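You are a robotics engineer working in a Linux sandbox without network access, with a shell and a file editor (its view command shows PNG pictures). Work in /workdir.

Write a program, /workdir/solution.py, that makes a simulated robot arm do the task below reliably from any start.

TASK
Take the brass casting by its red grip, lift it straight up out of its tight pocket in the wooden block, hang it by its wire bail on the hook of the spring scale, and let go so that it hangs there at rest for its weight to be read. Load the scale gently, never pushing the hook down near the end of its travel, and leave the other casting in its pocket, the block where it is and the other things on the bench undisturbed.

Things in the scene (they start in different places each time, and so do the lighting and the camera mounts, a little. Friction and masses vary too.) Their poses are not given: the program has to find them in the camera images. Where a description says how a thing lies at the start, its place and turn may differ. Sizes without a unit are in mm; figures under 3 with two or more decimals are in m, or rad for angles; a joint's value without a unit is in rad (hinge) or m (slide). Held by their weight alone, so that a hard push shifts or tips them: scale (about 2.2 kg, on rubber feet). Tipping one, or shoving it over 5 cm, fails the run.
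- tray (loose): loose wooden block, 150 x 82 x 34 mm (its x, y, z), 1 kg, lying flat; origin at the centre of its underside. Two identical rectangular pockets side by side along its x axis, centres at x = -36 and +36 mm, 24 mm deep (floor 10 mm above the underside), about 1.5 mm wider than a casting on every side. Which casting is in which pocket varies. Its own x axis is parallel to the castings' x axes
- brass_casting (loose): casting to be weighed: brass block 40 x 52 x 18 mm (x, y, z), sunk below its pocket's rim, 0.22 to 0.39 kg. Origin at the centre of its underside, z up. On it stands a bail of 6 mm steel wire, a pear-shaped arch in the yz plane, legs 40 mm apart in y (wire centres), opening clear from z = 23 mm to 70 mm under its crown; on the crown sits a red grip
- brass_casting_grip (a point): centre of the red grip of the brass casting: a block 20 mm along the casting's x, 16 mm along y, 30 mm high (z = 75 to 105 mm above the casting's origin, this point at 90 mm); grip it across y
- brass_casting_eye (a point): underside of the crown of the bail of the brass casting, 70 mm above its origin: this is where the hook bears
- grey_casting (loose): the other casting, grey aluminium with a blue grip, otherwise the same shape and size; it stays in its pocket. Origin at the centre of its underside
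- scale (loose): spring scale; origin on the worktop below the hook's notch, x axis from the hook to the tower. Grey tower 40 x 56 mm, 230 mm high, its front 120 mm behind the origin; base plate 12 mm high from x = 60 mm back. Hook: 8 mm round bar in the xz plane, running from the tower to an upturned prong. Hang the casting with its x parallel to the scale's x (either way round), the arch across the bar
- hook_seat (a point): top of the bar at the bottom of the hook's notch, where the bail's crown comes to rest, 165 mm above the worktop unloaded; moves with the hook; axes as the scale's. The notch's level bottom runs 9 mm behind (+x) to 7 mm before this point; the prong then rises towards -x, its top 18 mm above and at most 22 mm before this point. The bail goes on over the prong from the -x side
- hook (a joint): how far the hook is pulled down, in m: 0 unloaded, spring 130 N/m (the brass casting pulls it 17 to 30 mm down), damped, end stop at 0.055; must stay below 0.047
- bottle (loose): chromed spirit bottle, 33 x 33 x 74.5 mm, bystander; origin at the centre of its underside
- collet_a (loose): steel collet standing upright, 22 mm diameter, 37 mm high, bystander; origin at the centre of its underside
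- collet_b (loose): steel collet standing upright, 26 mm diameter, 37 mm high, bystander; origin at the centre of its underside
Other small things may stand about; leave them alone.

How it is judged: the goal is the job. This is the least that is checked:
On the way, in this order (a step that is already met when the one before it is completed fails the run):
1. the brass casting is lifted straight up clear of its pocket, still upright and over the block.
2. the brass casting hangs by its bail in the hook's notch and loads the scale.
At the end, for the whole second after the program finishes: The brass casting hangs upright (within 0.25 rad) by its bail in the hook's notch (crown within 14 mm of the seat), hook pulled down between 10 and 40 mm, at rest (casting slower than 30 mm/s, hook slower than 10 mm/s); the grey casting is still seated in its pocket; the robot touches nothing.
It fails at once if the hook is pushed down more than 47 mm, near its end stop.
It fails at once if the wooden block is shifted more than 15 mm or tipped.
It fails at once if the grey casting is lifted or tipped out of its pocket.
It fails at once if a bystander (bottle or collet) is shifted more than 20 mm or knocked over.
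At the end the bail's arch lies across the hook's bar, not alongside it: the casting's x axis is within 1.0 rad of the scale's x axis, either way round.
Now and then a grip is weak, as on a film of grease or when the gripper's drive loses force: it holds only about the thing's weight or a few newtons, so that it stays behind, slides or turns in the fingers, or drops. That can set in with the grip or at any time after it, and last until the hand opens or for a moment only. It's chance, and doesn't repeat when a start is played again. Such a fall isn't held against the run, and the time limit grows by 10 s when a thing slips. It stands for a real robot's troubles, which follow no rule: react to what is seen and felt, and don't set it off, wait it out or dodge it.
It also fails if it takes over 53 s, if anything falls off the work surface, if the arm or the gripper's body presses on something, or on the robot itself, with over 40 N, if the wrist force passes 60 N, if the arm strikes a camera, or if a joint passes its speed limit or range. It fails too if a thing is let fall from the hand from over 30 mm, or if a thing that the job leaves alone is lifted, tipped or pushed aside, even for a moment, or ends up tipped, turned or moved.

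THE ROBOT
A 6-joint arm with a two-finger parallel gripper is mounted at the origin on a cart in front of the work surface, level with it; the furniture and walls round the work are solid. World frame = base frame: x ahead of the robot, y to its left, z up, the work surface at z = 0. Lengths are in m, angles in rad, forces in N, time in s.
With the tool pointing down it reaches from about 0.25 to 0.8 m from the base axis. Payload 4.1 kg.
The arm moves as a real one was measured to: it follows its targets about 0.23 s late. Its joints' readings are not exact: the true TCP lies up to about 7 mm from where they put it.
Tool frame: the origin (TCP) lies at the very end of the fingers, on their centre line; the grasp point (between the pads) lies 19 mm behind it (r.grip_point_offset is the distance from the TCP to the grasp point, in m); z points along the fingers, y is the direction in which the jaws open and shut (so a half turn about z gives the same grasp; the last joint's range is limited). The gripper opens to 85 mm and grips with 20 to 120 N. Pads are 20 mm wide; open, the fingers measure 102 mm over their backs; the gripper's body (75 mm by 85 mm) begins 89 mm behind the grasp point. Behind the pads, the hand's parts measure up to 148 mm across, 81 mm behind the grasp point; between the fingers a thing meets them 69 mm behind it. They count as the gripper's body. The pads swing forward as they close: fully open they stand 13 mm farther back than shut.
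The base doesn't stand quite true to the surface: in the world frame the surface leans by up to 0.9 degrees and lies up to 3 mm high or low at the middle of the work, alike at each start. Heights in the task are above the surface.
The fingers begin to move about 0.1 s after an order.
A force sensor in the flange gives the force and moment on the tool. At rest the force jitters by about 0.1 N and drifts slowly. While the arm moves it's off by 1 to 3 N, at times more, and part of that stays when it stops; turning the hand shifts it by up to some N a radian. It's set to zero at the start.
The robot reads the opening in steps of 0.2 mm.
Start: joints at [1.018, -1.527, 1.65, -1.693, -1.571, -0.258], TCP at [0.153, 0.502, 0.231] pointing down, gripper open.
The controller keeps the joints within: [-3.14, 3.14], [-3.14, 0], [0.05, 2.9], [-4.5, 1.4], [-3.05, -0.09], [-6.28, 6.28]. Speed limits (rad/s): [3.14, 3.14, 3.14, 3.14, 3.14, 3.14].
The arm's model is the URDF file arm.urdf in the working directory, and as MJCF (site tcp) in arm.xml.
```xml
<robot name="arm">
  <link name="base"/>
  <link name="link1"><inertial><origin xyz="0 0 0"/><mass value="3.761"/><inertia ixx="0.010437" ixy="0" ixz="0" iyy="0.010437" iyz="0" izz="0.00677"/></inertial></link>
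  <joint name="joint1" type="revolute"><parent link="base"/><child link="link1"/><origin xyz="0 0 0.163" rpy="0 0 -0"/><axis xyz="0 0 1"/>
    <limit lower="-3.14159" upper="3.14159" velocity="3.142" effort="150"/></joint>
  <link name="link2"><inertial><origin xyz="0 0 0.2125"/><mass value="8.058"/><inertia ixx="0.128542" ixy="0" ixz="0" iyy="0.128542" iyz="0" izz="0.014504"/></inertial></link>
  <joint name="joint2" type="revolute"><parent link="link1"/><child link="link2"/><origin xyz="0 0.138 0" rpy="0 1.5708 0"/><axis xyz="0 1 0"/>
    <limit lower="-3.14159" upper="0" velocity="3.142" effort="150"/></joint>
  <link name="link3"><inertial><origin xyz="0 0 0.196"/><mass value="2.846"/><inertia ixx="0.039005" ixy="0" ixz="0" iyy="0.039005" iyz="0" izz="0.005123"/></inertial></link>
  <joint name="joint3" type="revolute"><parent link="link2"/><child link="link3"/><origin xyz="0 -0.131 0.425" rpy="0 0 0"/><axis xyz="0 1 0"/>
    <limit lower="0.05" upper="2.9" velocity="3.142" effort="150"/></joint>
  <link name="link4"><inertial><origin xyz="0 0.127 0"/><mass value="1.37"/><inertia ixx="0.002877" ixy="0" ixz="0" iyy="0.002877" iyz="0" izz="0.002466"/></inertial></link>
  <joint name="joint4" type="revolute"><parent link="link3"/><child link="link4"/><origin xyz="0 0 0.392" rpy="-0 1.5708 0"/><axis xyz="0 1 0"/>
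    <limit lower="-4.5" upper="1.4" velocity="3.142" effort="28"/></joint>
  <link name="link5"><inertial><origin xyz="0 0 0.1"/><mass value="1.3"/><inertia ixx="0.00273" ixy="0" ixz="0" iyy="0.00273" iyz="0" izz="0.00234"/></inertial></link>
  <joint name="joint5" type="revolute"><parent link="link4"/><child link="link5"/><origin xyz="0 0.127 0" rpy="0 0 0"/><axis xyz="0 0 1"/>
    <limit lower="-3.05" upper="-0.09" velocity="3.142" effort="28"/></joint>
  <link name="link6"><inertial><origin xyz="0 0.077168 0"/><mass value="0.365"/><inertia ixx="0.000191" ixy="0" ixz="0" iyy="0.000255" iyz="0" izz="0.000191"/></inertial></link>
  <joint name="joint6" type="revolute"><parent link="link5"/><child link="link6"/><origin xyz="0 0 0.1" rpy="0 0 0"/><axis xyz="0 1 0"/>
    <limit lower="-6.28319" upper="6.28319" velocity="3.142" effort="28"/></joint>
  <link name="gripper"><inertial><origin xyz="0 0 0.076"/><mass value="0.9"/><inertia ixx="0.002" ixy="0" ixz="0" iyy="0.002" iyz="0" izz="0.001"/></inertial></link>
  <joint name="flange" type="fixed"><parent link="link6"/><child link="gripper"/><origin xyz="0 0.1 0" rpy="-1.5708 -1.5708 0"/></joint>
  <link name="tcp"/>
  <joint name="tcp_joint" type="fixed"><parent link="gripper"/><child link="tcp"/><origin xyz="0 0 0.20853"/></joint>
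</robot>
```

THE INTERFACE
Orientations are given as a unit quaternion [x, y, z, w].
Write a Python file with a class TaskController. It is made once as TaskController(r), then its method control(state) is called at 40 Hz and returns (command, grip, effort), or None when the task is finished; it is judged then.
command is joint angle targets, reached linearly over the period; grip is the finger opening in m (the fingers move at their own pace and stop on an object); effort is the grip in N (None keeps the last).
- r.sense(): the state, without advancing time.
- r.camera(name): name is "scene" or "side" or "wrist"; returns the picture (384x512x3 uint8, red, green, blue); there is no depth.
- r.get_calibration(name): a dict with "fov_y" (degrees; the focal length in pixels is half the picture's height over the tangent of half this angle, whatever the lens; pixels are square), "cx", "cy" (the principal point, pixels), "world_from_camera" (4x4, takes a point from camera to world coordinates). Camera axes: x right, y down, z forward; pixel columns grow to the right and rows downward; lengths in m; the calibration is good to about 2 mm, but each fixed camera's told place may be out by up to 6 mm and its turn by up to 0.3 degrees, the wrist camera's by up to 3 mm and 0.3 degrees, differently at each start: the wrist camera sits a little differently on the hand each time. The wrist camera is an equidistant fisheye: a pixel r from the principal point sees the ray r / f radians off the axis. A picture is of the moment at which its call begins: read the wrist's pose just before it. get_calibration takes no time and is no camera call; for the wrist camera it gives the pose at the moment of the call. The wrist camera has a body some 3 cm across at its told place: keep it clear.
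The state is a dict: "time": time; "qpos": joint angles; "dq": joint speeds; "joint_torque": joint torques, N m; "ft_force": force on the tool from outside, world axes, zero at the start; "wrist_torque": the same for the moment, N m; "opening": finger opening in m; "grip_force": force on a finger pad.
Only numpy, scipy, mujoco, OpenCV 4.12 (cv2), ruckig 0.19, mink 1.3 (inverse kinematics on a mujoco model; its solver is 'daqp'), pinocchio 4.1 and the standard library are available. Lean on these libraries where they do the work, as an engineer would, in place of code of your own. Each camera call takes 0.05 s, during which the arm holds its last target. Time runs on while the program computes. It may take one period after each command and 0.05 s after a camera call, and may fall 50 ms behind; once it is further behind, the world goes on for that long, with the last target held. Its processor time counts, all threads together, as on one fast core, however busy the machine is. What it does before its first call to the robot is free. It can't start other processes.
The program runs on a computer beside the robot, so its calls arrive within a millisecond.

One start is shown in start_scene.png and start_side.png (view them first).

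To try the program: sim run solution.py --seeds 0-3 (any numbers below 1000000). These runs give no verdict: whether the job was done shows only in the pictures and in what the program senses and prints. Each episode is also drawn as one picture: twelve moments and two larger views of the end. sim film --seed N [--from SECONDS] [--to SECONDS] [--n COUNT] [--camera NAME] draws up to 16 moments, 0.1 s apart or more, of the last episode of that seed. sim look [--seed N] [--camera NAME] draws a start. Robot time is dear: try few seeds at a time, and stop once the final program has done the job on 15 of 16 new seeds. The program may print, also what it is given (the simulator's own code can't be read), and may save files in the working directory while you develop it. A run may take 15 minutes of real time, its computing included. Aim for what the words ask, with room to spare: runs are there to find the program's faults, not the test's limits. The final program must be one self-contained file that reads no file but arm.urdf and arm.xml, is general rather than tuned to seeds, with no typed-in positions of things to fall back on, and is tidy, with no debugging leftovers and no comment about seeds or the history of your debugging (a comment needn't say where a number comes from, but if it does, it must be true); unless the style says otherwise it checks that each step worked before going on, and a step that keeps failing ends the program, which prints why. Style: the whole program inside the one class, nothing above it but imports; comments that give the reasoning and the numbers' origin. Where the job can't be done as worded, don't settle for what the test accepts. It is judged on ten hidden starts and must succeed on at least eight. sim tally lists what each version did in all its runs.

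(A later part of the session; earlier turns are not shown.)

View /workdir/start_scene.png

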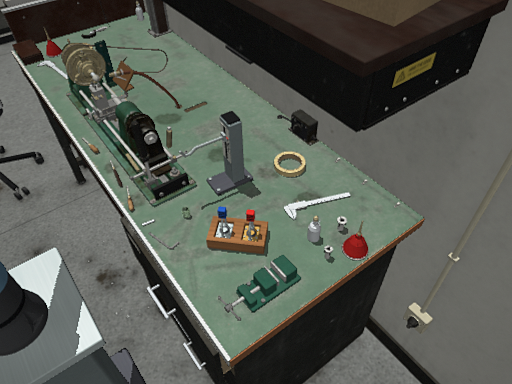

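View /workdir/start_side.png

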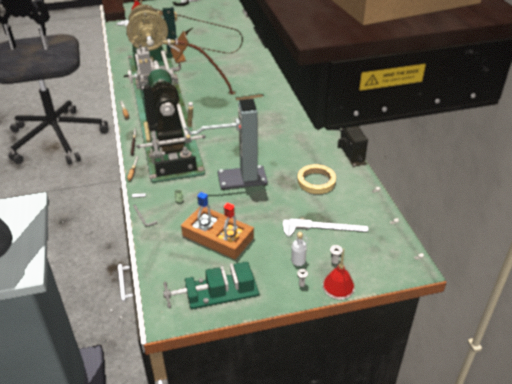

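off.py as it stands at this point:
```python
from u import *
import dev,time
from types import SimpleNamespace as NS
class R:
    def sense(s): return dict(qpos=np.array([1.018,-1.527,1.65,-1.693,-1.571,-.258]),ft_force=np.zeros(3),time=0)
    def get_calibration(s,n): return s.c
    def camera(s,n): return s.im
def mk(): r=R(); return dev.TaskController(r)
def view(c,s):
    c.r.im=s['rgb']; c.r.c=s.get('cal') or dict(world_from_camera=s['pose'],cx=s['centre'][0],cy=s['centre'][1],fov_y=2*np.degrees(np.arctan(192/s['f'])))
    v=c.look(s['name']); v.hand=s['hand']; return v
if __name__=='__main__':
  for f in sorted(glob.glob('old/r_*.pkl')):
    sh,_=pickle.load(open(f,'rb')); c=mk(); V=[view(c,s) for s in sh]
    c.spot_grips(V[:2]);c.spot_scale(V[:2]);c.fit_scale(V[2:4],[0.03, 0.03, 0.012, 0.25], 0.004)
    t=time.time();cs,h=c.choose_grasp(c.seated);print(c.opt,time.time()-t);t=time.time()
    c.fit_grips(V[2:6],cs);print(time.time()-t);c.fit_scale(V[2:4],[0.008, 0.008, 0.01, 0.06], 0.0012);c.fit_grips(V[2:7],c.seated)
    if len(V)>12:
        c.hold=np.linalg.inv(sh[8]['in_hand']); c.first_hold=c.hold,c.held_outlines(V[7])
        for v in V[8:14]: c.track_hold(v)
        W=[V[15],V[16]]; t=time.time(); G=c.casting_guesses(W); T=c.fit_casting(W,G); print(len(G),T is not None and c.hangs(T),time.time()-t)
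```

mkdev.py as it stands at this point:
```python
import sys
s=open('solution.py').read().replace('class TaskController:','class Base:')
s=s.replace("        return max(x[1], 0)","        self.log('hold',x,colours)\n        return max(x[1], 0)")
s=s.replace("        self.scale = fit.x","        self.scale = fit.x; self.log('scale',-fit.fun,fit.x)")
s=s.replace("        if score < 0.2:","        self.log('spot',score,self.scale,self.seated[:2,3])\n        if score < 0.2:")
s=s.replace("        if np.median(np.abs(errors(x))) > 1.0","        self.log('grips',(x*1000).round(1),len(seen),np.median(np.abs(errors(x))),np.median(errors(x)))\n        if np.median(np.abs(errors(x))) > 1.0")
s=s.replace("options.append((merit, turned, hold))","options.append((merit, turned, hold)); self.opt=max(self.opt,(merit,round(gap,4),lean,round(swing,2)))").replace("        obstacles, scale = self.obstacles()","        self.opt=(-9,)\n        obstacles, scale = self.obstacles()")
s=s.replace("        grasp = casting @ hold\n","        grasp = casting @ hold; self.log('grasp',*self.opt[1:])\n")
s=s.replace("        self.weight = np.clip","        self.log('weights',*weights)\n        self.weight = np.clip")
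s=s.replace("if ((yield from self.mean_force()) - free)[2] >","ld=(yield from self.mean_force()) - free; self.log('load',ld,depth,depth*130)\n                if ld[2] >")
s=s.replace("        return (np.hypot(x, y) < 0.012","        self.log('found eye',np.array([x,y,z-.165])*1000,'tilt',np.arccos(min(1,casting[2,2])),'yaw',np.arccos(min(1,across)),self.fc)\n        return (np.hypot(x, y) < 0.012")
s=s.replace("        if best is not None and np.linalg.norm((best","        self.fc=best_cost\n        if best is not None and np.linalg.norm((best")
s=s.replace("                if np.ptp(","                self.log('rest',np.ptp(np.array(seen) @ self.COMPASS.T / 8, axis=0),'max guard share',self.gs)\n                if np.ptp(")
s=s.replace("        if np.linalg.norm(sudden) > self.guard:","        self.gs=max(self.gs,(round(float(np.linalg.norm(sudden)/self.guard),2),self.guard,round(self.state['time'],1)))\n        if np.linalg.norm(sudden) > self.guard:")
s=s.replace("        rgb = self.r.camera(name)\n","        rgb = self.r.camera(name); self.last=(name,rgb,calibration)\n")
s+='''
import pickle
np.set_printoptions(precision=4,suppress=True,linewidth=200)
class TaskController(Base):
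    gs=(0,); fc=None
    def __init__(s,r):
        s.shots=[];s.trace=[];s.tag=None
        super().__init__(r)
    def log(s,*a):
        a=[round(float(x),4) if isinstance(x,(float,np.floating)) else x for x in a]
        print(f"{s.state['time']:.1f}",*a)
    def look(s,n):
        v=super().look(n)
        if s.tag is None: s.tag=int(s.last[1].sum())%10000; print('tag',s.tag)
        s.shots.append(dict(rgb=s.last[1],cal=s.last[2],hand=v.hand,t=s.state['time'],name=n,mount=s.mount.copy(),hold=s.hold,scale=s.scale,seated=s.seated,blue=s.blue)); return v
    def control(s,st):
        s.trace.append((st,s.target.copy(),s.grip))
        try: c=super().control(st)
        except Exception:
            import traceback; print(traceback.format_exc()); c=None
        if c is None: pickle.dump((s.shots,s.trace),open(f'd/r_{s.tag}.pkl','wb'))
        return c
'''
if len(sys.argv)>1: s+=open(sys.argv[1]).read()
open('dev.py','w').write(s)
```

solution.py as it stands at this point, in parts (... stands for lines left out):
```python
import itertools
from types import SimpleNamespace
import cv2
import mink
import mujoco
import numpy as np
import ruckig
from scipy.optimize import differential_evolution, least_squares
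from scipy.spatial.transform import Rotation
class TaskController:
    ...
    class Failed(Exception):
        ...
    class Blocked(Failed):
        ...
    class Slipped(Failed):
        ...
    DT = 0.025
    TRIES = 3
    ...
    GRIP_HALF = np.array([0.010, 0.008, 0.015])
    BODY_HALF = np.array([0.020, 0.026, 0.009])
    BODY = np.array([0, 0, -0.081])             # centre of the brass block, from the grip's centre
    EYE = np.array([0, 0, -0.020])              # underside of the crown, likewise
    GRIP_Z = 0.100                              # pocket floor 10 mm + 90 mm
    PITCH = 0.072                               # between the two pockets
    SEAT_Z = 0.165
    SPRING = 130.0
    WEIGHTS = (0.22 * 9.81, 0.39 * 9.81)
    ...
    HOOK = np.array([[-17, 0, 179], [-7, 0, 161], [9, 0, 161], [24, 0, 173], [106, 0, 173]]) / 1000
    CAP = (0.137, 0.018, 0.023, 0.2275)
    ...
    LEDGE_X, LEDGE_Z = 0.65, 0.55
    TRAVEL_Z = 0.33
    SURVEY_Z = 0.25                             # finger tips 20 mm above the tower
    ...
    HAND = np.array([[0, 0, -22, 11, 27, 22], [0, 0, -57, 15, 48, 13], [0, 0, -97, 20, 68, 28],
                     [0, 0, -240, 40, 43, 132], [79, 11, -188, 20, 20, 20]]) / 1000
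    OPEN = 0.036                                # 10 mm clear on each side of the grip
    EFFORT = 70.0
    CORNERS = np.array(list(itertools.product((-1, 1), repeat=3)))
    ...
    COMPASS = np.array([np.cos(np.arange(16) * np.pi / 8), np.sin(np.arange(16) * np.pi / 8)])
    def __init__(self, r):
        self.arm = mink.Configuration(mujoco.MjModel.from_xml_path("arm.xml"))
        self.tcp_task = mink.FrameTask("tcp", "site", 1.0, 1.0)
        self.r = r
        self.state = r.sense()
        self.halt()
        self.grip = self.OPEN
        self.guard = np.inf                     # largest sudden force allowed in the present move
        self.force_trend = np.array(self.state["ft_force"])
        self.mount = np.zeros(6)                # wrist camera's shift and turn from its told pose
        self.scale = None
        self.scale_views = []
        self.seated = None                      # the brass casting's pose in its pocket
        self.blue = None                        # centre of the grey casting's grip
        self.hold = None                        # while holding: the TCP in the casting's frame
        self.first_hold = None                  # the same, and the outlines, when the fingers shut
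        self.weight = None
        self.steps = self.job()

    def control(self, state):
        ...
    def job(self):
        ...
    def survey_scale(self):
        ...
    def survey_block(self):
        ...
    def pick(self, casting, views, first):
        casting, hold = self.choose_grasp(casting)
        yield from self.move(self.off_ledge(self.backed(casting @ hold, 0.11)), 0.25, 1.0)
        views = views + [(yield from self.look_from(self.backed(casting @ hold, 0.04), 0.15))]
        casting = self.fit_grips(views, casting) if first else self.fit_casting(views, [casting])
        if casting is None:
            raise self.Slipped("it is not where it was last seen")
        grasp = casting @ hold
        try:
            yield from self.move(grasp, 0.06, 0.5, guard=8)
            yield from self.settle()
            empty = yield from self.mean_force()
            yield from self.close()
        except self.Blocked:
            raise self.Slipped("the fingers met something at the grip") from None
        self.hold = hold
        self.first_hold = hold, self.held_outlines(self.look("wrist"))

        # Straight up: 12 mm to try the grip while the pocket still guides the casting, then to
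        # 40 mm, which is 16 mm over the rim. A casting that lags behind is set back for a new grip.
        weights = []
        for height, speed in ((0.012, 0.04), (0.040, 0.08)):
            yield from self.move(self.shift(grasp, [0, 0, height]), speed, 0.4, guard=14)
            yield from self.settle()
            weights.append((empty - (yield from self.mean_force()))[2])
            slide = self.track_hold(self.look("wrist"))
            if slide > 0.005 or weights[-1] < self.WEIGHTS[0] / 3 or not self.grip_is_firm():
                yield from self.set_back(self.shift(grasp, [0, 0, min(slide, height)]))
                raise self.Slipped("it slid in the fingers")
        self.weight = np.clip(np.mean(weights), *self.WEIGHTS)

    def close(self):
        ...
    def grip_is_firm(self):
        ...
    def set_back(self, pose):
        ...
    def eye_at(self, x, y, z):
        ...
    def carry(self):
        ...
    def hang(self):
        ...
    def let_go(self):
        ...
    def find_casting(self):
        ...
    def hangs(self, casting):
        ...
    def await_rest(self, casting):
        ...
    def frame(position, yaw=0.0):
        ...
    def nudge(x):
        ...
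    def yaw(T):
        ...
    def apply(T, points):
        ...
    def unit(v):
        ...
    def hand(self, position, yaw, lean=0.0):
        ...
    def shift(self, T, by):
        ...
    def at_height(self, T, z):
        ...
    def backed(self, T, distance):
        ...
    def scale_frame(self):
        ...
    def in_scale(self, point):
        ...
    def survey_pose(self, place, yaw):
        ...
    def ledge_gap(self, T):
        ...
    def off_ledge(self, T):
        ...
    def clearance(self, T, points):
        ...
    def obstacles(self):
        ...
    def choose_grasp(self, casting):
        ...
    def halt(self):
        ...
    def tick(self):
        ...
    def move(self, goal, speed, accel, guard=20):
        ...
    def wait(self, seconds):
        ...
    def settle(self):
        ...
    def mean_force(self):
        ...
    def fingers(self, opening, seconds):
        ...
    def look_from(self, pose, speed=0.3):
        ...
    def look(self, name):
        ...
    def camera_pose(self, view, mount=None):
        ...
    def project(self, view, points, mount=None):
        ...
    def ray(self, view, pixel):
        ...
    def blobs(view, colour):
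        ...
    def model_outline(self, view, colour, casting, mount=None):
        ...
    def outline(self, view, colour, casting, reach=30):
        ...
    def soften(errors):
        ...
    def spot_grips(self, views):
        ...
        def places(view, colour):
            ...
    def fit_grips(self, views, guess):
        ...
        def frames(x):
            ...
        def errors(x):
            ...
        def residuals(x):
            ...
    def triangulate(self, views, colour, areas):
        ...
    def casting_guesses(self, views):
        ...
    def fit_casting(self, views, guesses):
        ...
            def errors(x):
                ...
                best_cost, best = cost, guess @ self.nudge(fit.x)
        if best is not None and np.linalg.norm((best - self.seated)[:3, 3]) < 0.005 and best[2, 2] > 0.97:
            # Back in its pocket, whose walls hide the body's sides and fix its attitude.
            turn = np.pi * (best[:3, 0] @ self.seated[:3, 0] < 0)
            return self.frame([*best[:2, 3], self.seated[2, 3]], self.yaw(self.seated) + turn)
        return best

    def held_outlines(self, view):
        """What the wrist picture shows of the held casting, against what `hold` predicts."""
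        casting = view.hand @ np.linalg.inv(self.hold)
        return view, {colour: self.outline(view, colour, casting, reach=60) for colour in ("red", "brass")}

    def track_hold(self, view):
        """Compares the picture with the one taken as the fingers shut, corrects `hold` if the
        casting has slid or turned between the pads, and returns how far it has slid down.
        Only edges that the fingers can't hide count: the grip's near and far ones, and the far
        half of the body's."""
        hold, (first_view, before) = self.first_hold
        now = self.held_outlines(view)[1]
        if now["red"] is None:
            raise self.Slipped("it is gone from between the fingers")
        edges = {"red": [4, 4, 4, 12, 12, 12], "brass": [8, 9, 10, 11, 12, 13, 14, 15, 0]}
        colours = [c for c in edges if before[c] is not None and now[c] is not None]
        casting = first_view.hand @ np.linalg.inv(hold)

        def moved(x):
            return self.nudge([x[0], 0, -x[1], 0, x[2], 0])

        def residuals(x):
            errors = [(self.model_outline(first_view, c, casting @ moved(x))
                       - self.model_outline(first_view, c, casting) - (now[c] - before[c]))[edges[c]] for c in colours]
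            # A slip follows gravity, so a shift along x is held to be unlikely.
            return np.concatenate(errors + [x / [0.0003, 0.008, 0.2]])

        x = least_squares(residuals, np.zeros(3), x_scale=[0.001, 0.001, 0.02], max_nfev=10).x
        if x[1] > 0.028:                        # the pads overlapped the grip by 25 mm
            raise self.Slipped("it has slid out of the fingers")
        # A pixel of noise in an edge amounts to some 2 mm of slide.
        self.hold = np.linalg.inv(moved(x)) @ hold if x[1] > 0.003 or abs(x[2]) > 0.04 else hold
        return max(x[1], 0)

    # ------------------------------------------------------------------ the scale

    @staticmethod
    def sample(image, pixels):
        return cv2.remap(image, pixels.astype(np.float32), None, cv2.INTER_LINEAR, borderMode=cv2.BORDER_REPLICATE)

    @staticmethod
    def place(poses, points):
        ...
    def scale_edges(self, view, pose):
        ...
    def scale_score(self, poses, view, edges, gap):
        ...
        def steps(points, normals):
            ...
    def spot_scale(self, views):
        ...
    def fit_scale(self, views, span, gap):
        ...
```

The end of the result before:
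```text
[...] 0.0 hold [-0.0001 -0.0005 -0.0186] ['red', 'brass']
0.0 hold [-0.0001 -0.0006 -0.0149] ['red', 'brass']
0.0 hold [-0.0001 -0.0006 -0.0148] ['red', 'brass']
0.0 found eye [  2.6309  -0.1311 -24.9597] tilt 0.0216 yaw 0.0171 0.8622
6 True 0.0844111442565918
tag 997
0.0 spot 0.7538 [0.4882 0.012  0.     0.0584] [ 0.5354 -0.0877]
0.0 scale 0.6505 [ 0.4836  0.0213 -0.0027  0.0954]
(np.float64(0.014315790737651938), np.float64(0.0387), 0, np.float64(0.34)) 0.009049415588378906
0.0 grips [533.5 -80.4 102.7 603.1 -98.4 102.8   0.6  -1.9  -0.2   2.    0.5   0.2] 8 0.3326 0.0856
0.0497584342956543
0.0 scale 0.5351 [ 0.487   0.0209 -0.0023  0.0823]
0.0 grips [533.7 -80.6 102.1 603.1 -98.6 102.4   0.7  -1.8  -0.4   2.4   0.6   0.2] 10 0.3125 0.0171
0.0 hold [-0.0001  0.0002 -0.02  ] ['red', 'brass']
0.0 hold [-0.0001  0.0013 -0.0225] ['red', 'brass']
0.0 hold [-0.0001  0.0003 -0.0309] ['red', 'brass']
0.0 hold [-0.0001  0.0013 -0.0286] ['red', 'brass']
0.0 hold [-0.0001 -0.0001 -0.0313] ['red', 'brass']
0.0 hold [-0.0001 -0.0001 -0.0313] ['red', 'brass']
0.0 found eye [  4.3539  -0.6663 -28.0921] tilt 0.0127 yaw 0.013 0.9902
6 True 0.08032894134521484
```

```bash
cd /workdir; python - <<'E'
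s=open('solution.py').read()
a=s.index("    def held_outlines"); b=s.index("    # ------------------------------------------------------------------ the scale")
s=s[:a]+'''    def track_hold(self, view):
        """Corrects `hold` if the casting has slid or turned between the pads since they shut, and
        returns how far it has slid down. Only edges that the fingers can't hide count: the grip's
        near and far ones, and the far half of the body's."""
        casting = view.hand @ np.linalg.inv(self.first_hold)
        edges = {"red": [4, 4, 4, 12, 12, 12], "brass": [8, 9, 10, 11, 12, 13, 14, 15, 0]}
        seen = {colour: self.outline(view, colour, casting, reach=60) for colour in edges}
        if seen["red"] is None:
            raise self.Slipped("it is gone from between the fingers")

        def moved(x):
            return self.nudge([x[0], 0, -x[1], 0, x[2], 0])

        def residuals(x):
            errors = [(self.model_outline(view, colour, casting @ moved(x)) - outline)[edges[colour]]
                      for colour, outline in seen.items() if outline is not None]
            # A slip follows gravity, so a shift along x is held to be unlikely.
            return np.concatenate(errors + [x / [0.0003, 0.008, 0.2]])

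        x = least_squares(residuals, np.zeros(3), x_scale=[0.001, 0.001, 0.02], max_nfev=10).x
        if x[1] > 0.028:                        # the pads overlapped the grip by 25 mm
            raise self.Slipped("it has slid out of the fingers")
        # A pixel of noise in an edge amounts to some 2 mm of slide.
        slipped = x[1] > 0.003 or abs(x[2]) > 0.05
        self.hold = np.linalg.inv(moved(x)) @ self.first_hold if slipped else self.first_hold
        return max(x[1], 0)

'''+s[b:]
s=s.replace('''        self.hold = hold
        self.first_hold = hold, self.held_outlines(self.look("wrist"))
''','''        self.hold = self.first_hold = hold
''').replace("# the same, and the outlines, when the fingers shut","# the same when the fingers shut")
open('solution.py','w').write(s)
E
sed -i "s/self.log('hold',x,colours)/self.log('hold',x,[k for k in seen if seen[k] is None])/" mkdev.py
sed -i "s/c.hold=np.linalg.inv(sh\[8\]\['in_hand'\]); c.first_hold=.*/T=c.seated if (c.seated[:3,1]@V[7].hand[:3,1])<0 else c.seated@c.frame([0,0,0],np.pi); c.hold=c.first_hold=np.linalg.inv(T)@V[7].hand/" off.py
python mkdev.py; python off.py | grep -e hold -e tag
```

```text
tag 2631
tag 3743
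0.0 hold [-0.     -0.0005 -0.0106] []
0.0 hold [-0.     -0.0005 -0.008 ] []
0.0 hold [ 0.      0.0009 -0.0031] []
0.0 hold [-0.      0.0004 -0.0027] []
0.0 hold [-0.      0.0004 -0.0037] []
0.0 hold [-0.      0.0003 -0.004 ] []
tag 4511
0.0 hold [0.0001 0.0018 0.0158] []
0.0 hold [0.0001 0.0019 0.0117] []
0.0 hold [0.     0.0009 0.0162] []
0.0 hold [ 0.     -0.0001  0.0139] []
0.0 hold [ 0.0001 -0.0002  0.0154] []
0.0 hold [ 0.     -0.      0.0126] []
tag 4531
0.0 hold [ 0.      0.0004 -0.0019] []
0.0 hold [ 0.      0.0005 -0.0026] []
0.0 hold [-0.      0.0006  0.0004] []
0.0 hold [-0.      0.0006  0.0006] []
0.0 hold [-0.      0.0006 -0.001 ] []
0.0 hold [-0.      0.0005 -0.0007] []
tag 4781
0.0 hold [ 0.0001  0.0005 -0.0012] []
0.0 hold [ 0.      0.0006 -0.0076] []
0.0 hold [-0.      0.0006  0.0047] []
0.0 hold [0.     0.0006 0.0013] []
0.0 hold [ 0.      0.0006 -0.0022] []
0.0 hold [ 0.      0.0005 -0.0007] []
tag 7659
0.0 hold [ 0.      0.0002 -0.0117] []
0.0 hold [-0.      0.0012 -0.0107] []
0.0 hold [-0.0001  0.0013  0.0043] []
0.0 hold [-0.      0.0002 -0.0027] []
0.0 hold [ 0.      0.0001 -0.0003] []
0.0 hold [ 0.      0.0001 -0.0003] []
tag 997
0.0 hold [0.     0.002  0.0132] []
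0.0 hold [0.     0.003  0.0108] []
0.0 hold [0.     0.0021 0.002 ] []
0.0 hold [0.     0.003  0.0047] []
0.0 hold [-0.      0.0017  0.0009] []
0.0 hold [-0.      0.0017 -0.0004] []
```

```bash
cd /workdir; sed -i 's/slipped = x\[1\] > 0.003/slipped = x[1] > 0.004/; s/if slide > 0.005 or/if slide > 0.006 or/' solution.py; python mkdev.py; sim run dev.py --seeds 103,104,5,10,11,12,13,14 | grep -v drawn
```

```text
seed 103: ran (29.49 s, 0.27 s of it while the program computed)
  peaks (forces smoothed over 0.04 s; joint_speed as a share of its limit): {'wrist_N': 7.65, 'joint_speed': 0.56}
  printed:
    tag 2631
    0.0 spot 0.4009 [ 0.5286  0.0175  0.     -0.0916] [ 0.4838 -0.0066]
    5.1 scale 0.623 [ 0.5282  0.0315 -0.0023 -0.0762]
    8.1 grips [489.3  -8.2  99.3 485.8 -80.2  99.3  -1.5  -1.9  -0.5   3.   -2.3   0.1] 7 0.5122 0.4099
    8.1 scale 0.4939 [ 0.5328  0.0334 -0.0025 -0.0882]
    10.1 grips [489.4  -8.1 100.  485.8 -79.9 100.1  -1.6  -2.   -0.5   2.3  -2.4   0. ] 9 0.4503 0.2505
    10.1 grasp 0.0173 0 1.53
    13.6 hold [ 0.      0.0018 -0.0108] []
    14.9 hold [ 0.      0.002  -0.0112] []
    14.9 weights 3.0235 3.0939
    18.9 hold [-0.0001  0.0029 -0.0004] []
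    18.9 scale 0.4866 [ 0.5327  0.0332 -0.0021 -0.0895]
    21.3 hold [-0.      0.0017  0.0034] []
    23.4 load [-0.2415 -0.3392  2.7963] 0.0215 2.7987
    27.6 found eye [  1.99    -0.1981 -18.0368] tilt 0.0204 yaw 0.0207 0.4679
    28.2 rest [0. 0.] max guard share (0.44, 14, 12.7)
    The casting hangs at rest in the notch.
seed 104: ran (37.13 s, 0.51 s of it while the program computed)
  peaks (forces smoothed over 0.04 s; joint_speed as a share of its limit): {'wrist_N': 6.29, 'joint_speed': 0.59}
  printed:
    tag 8827
    0.0 spot 0.6945 [0.5975 0.07   0.     0.2584] [0.5603 0.0107]
    5.0 scale 0.498 [ 0.5955  0.0767 -0.0049  0.2785]
    8.1 grips [563.6  19.4 100.4 582.4 -50.1 100.5  -0.5  -1.8  -0.5   2.3  -0.8   0.5] 7 0.4221 0.1346
    8.1 scale 0.4055 [ 0.6005  0.0782 -0.0023  0.296 ]
    11.8 grips [563.6  19.8 100.7 582.7 -49.7 101.   -0.8  -1.5  -0.4   2.5  -0.7   0.3] 9 0.308 0.042
    11.8 grasp 0.0261 0.1 1.54
    16.7 hold [0.     0.0015 0.0164] []
    18.1 hold [0.     0.0003 0.0141] []
    18.1 weights 4.1343 3.8337
    21.4 hold [ 0.     -0.0002  0.0205] []
    21.4 scale 0.4292 [ 0.6     0.0781 -0.002   0.2995]
    23.9 hold [ 0.     -0.0005  0.0248] []
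    26.1 load [ 0.6936 -0.8408  3.4475] 0.0274 3.5659
    35.0 found eye [  2.4724  -0.4849 -25.9331] tilt 0.025 yaw 0.0222 0.4091
    35.8 rest [0.1067 0.0442] max guard share (0.48, 14, 15.8)
    The casting hangs at rest in the notch.
seed 5: ran (29.08 s, 0.26 s of it while the program computed)
  peaks (forces smoothed over 0.04 s; joint_speed as a share of its limit): {'wrist_N': 6.17, 'joint_speed': 0.56}
  printed:
    tag 5544
    0.0 spot 0.6741 [0.5382 0.077  0.     0.0584] [ 0.5311 -0.0913]
    5.0 scale 0.7705 [ 0.5402  0.0785 -0.0008  0.0613]
    8.0 grips [ 532.8  -88.4  100.1  521.6 -159.4  100.2   -0.9    0.6    0.2   -0.4   -2.5    0.6] 8 0.3894 0.191
    8.0 scale 0.6956 [ 0.5413  0.0802 -0.0031  0.0779]
    9.9 grips [ 532.9  -88.    99.7  521.5 -159.1   99.8   -1.5    0.7    0.2    0.5   -2.     1.2] 10 0.3793 0.1676
    9.9 grasp 0.0466 0 1.34
    13.5 hold [0.0001 0.0012 0.0089] []
    14.8 hold [0.0001 0.0013 0.0091] []
    14.8 weights 2.7762 2.6326
    18.6 hold [0.     0.001  0.0166] []
    18.6 scale 0.6573 [ 0.5415  0.0804 -0.0026  0.0777]
    21.0 hold [0.     0.0009 0.0182] []
    23.0 load [-0.1675  0.5051  2.2258] 0.0188 2.4444
    27.2 found eye [  2.3966  -0.1331 -16.62  ] tilt 0.022 yaw 0.0193 0.3151
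    27.8 rest [0.1067 0.0808] max guard share (0.37, 14, 12.6)
    The casting hangs at rest in the notch.
seed 10: ran (29.36 s, 0.26 s of it while the program computed)
  peaks (forces smoothed over 0.04 s; joint_speed as a share of its limit): {'wrist_N': 6.62, 'joint_speed': 0.56}
  printed:
    tag 206
    0.0 spot 0.7093 [ 0.4942  0.0197  0.     -0.4916] [ 0.5351 -0.1442]
    5.0 scale 0.7828 [ 0.4911  0.0214 -0.0071 -0.4687]
    8.1 grips [ 535.2 -149.9  100.9  464.6 -162.   100.8    0.8   -1.6   -0.5    1.9    1.2    1.4] 8 0.3866 0.1671
    8.1 scale 0.6775 [ 0.4925  0.0179 -0.0033 -0.4591]
    10.0 grips [ 535.5 -150.   100.4  464.8 -162.   100.3    0.4   -1.7   -0.6    2.4    1.8    1.7] 10 0.3392 0.1297
    10.0 grasp 0.0412 0 0.63
    13.6 hold [-0.     -0.0003  0.0059] []
    14.9 hold [-0.0001 -0.0002  0.0006] []
    14.9 weights 3.4999 3.8958
    18.6 hold [-0.0001  0.0007  0.0044] []
    18.6 scale 0.6377 [ 0.493   0.018  -0.003  -0.4613]
    21.0 hold [-0.0001  0.0005  0.0058] []
    23.2 load [0.4792 0.0545 3.8687] 0.0264 3.4378
    27.4 found eye [  3.224   -0.163  -22.6089] tilt 0.0111 yaw 0.0069 0.3002
    28.1 rest [0.0442 0.0183] max guard share (0.48, 14, 12.7)
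    The casting hangs at rest in the notch.
seed 11: ran (29.15 s, 0.25 s of it while the program computed)
  peaks (forces smoothed over 0.04 s; joint_speed as a share of its limit): {'wrist_N': 5.81, 'joint_speed': 0.56}
  printed:
    tag 1207
    0.0 spot 0.4679 [0.5375 0.02   0.     0.2584] [ 0.5415 -0.0911]
    5.0 scale 0.7641 [ 0.5383  0.0245 -0.0043  0.2443]
    8.0 grips [ 544.4  -87.3  101.6  563.5 -156.5  101.6   -1.7   -2.    -0.6    2.2   -2.7    0.8] 8 0.3021 -0.0622
    8.0 scale 0.6325 [ 0.5424  0.0274 -0.0035  0.2613]
    9.9 grips [ 544.5  -87.4  102.2  563.6 -156.3  102.5   -1.5   -2.1   -0.7    1.7   -3.2    0.4] 10 0.3229 -0.1408
    9.9 grasp 0.0464 0 1.56
    13.4 hold [ 0.      0.0017 -0.0035] []
    14.8 hold [ 0.      0.0018 -0.004 ] []
    14.8 weights 2.8832 2.2467
    18.7 hold [ 0.      0.0016 -0.0037] []
    18.7 scale 0.6088 [ 0.5425  0.0273 -0.0031  0.259 ]
    21.1 hold [ 0.      0.0014 -0.0004] []
    23.0 load [ 1.4693 -0.7843  2.7387] 0.0177 2.3049
    27.2 found eye [  2.7619  -0.2509 -16.0573] tilt 0.0112 yaw 0.0107 0.6308
    27.9 rest [0. 0.] max guard share (0.42, 14, 12.7)
    The casting hangs at rest in the notch.
seed 12: ran (28.99 s, 0.24 s of it while the program computed)
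  peaks (forces smoothed over 0.04 s; joint_speed as a share of its limit): {'wrist_N': 6.72, 'joint_speed': 0.56}
  printed:
    tag 8429
    0.0 spot 0.5708 [ 0.5336  0.0725  0.     -0.0916] [ 0.5425 -0.0634]
    5.0 scale 0.7382 [ 0.5339  0.077   0.002  -0.0443]
    7.9 grips [ 545.9  -58.9  101.2  525.4 -127.9  101.3   -0.2   -0.5   -0.     0.8   -0.3    1.3] 8 0.3041 0.0244
    7.9 scale 0.6343 [ 0.5369  0.0769  0.0003 -0.0545]
    9.9 grips [ 546.2  -58.4  101.3  525.5 -127.5  101.7   -0.9   -0.3   -0.     1.7    0.6    1.8] 10 0.3202 0.0443
    9.9 grasp 0.0467 0 1.34
    13.4 hold [0.0001 0.001  0.0114] []
    14.7 hold [0.     0.0011 0.0086] []
    14.7 weights 2.7326 2.4959
    18.5 hold [0.     0.0007 0.0184] []
    18.5 scale 0.6128 [ 0.5373  0.0772  0.0001 -0.057 ]
    20.9 hold [-0.0001  0.0002  0.0188] []
    22.9 load [ 0.1062 -1.3173  2.4758] 0.0181 2.3543
    27.1 found eye [  2.1135   0.1222 -21.3773] tilt 0.0265 yaw 0.026 0.3714
    27.7 rest [0. 0.] max guard share (0.41, 14, 12.5)
    The casting hangs at rest in the notch.
seed 13: ran (29.97 s, 0.27 s of it while the program computed)
  peaks (forces smoothed over 0.04 s; joint_speed as a share of its limit): {'wrist_N': 6.46, 'joint_speed': 0.56}
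  printed:
    tag 7394
    0.0 spot 0.6927 [0.5438 0.0802 0.     0.1084] [0.4859 0.025 ]
    4.9 scale 0.7404 [0.5445 0.0793 0.0005 0.1333]
    8.2 grips [487.5  25.3  98.8 522.3 -37.8  99.   -1.9  -0.7  -0.3   1.   -3.1   0.8] 8 0.3945 0.1782
    8.2 scale 0.6549 [ 0.5467  0.082  -0.0006  0.1512]
    10.2 grips [487.7  25.6  99.7 522.4 -37.4  99.9  -2.5  -0.8  -0.3   0.7  -2.    1.4] 10 0.3943 0.0532
    10.2 grasp 0.0182 0.3 1.92
    13.7 hold [ 0.0001 -0.002   0.008 ] []
    15.0 hold [ 0.0001 -0.0018  0.0081] []
    15.0 weights 2.2405 3.4357
    18.7 hold [-0.0001 -0.0027  0.0128] []
    18.7 scale 0.6473 [ 0.5468  0.0821 -0.0012  0.1518]
    21.1 hold [-0.0001 -0.0026  0.0137] []
    23.2 load [0.6651 0.2465 2.7289] 0.0198 2.5781
    28.1 found eye [  2.9579  -0.1847 -16.2919] tilt 0.0266 yaw 0.0202 0.3633
    28.7 rest [0.0808 0.1067] max guard share (0.42, 14, 12.8)
    The casting hangs at rest in the notch.
seed 14: ran (29.22 s, 0.27 s of it while the program computed)
  peaks (forces smoothed over 0.04 s; joint_speed as a share of its limit): {'wrist_N': 7.85, 'joint_speed': 0.56}
  printed:
    tag 9066
    0.0 spot 0.4679 [ 0.5455  0.0361  0.     -0.1916] [ 0.497  -0.0612]
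    5.1 scale 0.7323 [ 0.5423  0.0357 -0.0035 -0.1896]
    8.1 grips [ 499.9  -56.1  100.6  479.9 -125.3  100.6   -0.8   -1.3   -0.1    2.3   -1.3   -0.1] 8 0.2998 0.191
    8.1 scale 0.6438 [ 0.5455  0.0353 -0.0023 -0.1721]
    10.0 grips [ 500.4  -55.9  101.4  480.2 -124.9  101.3   -1.5   -1.5   -0.1    2.5   -0.1    0.7] 10 0.3082 0.1532
    10.0 grasp 0.0467 0 1.46
    13.5 hold [0.     0.0002 0.009 ] []
    14.9 hold [0.     0.0002 0.009 ] []
    14.9 weights 2.3203 2.784
    18.8 hold [-0.      0.001   0.0175] []
    18.8 scale 0.6133 [ 0.5458  0.0354 -0.0018 -0.174 ]
    21.2 hold [0.     0.0007 0.0174] []
    23.1 load [ 0.5159 -0.1135  2.655 ] 0.0176 2.2921
    27.3 found eye [  2.1631   0.1379 -17.2496] tilt 0.0146 yaw 0.0103 0.3731
    27.9 rest [0.0625 0.0625] max guard share (0.41, 14, 12.7)
    The casting hangs at rest in the notch.
8 run
```

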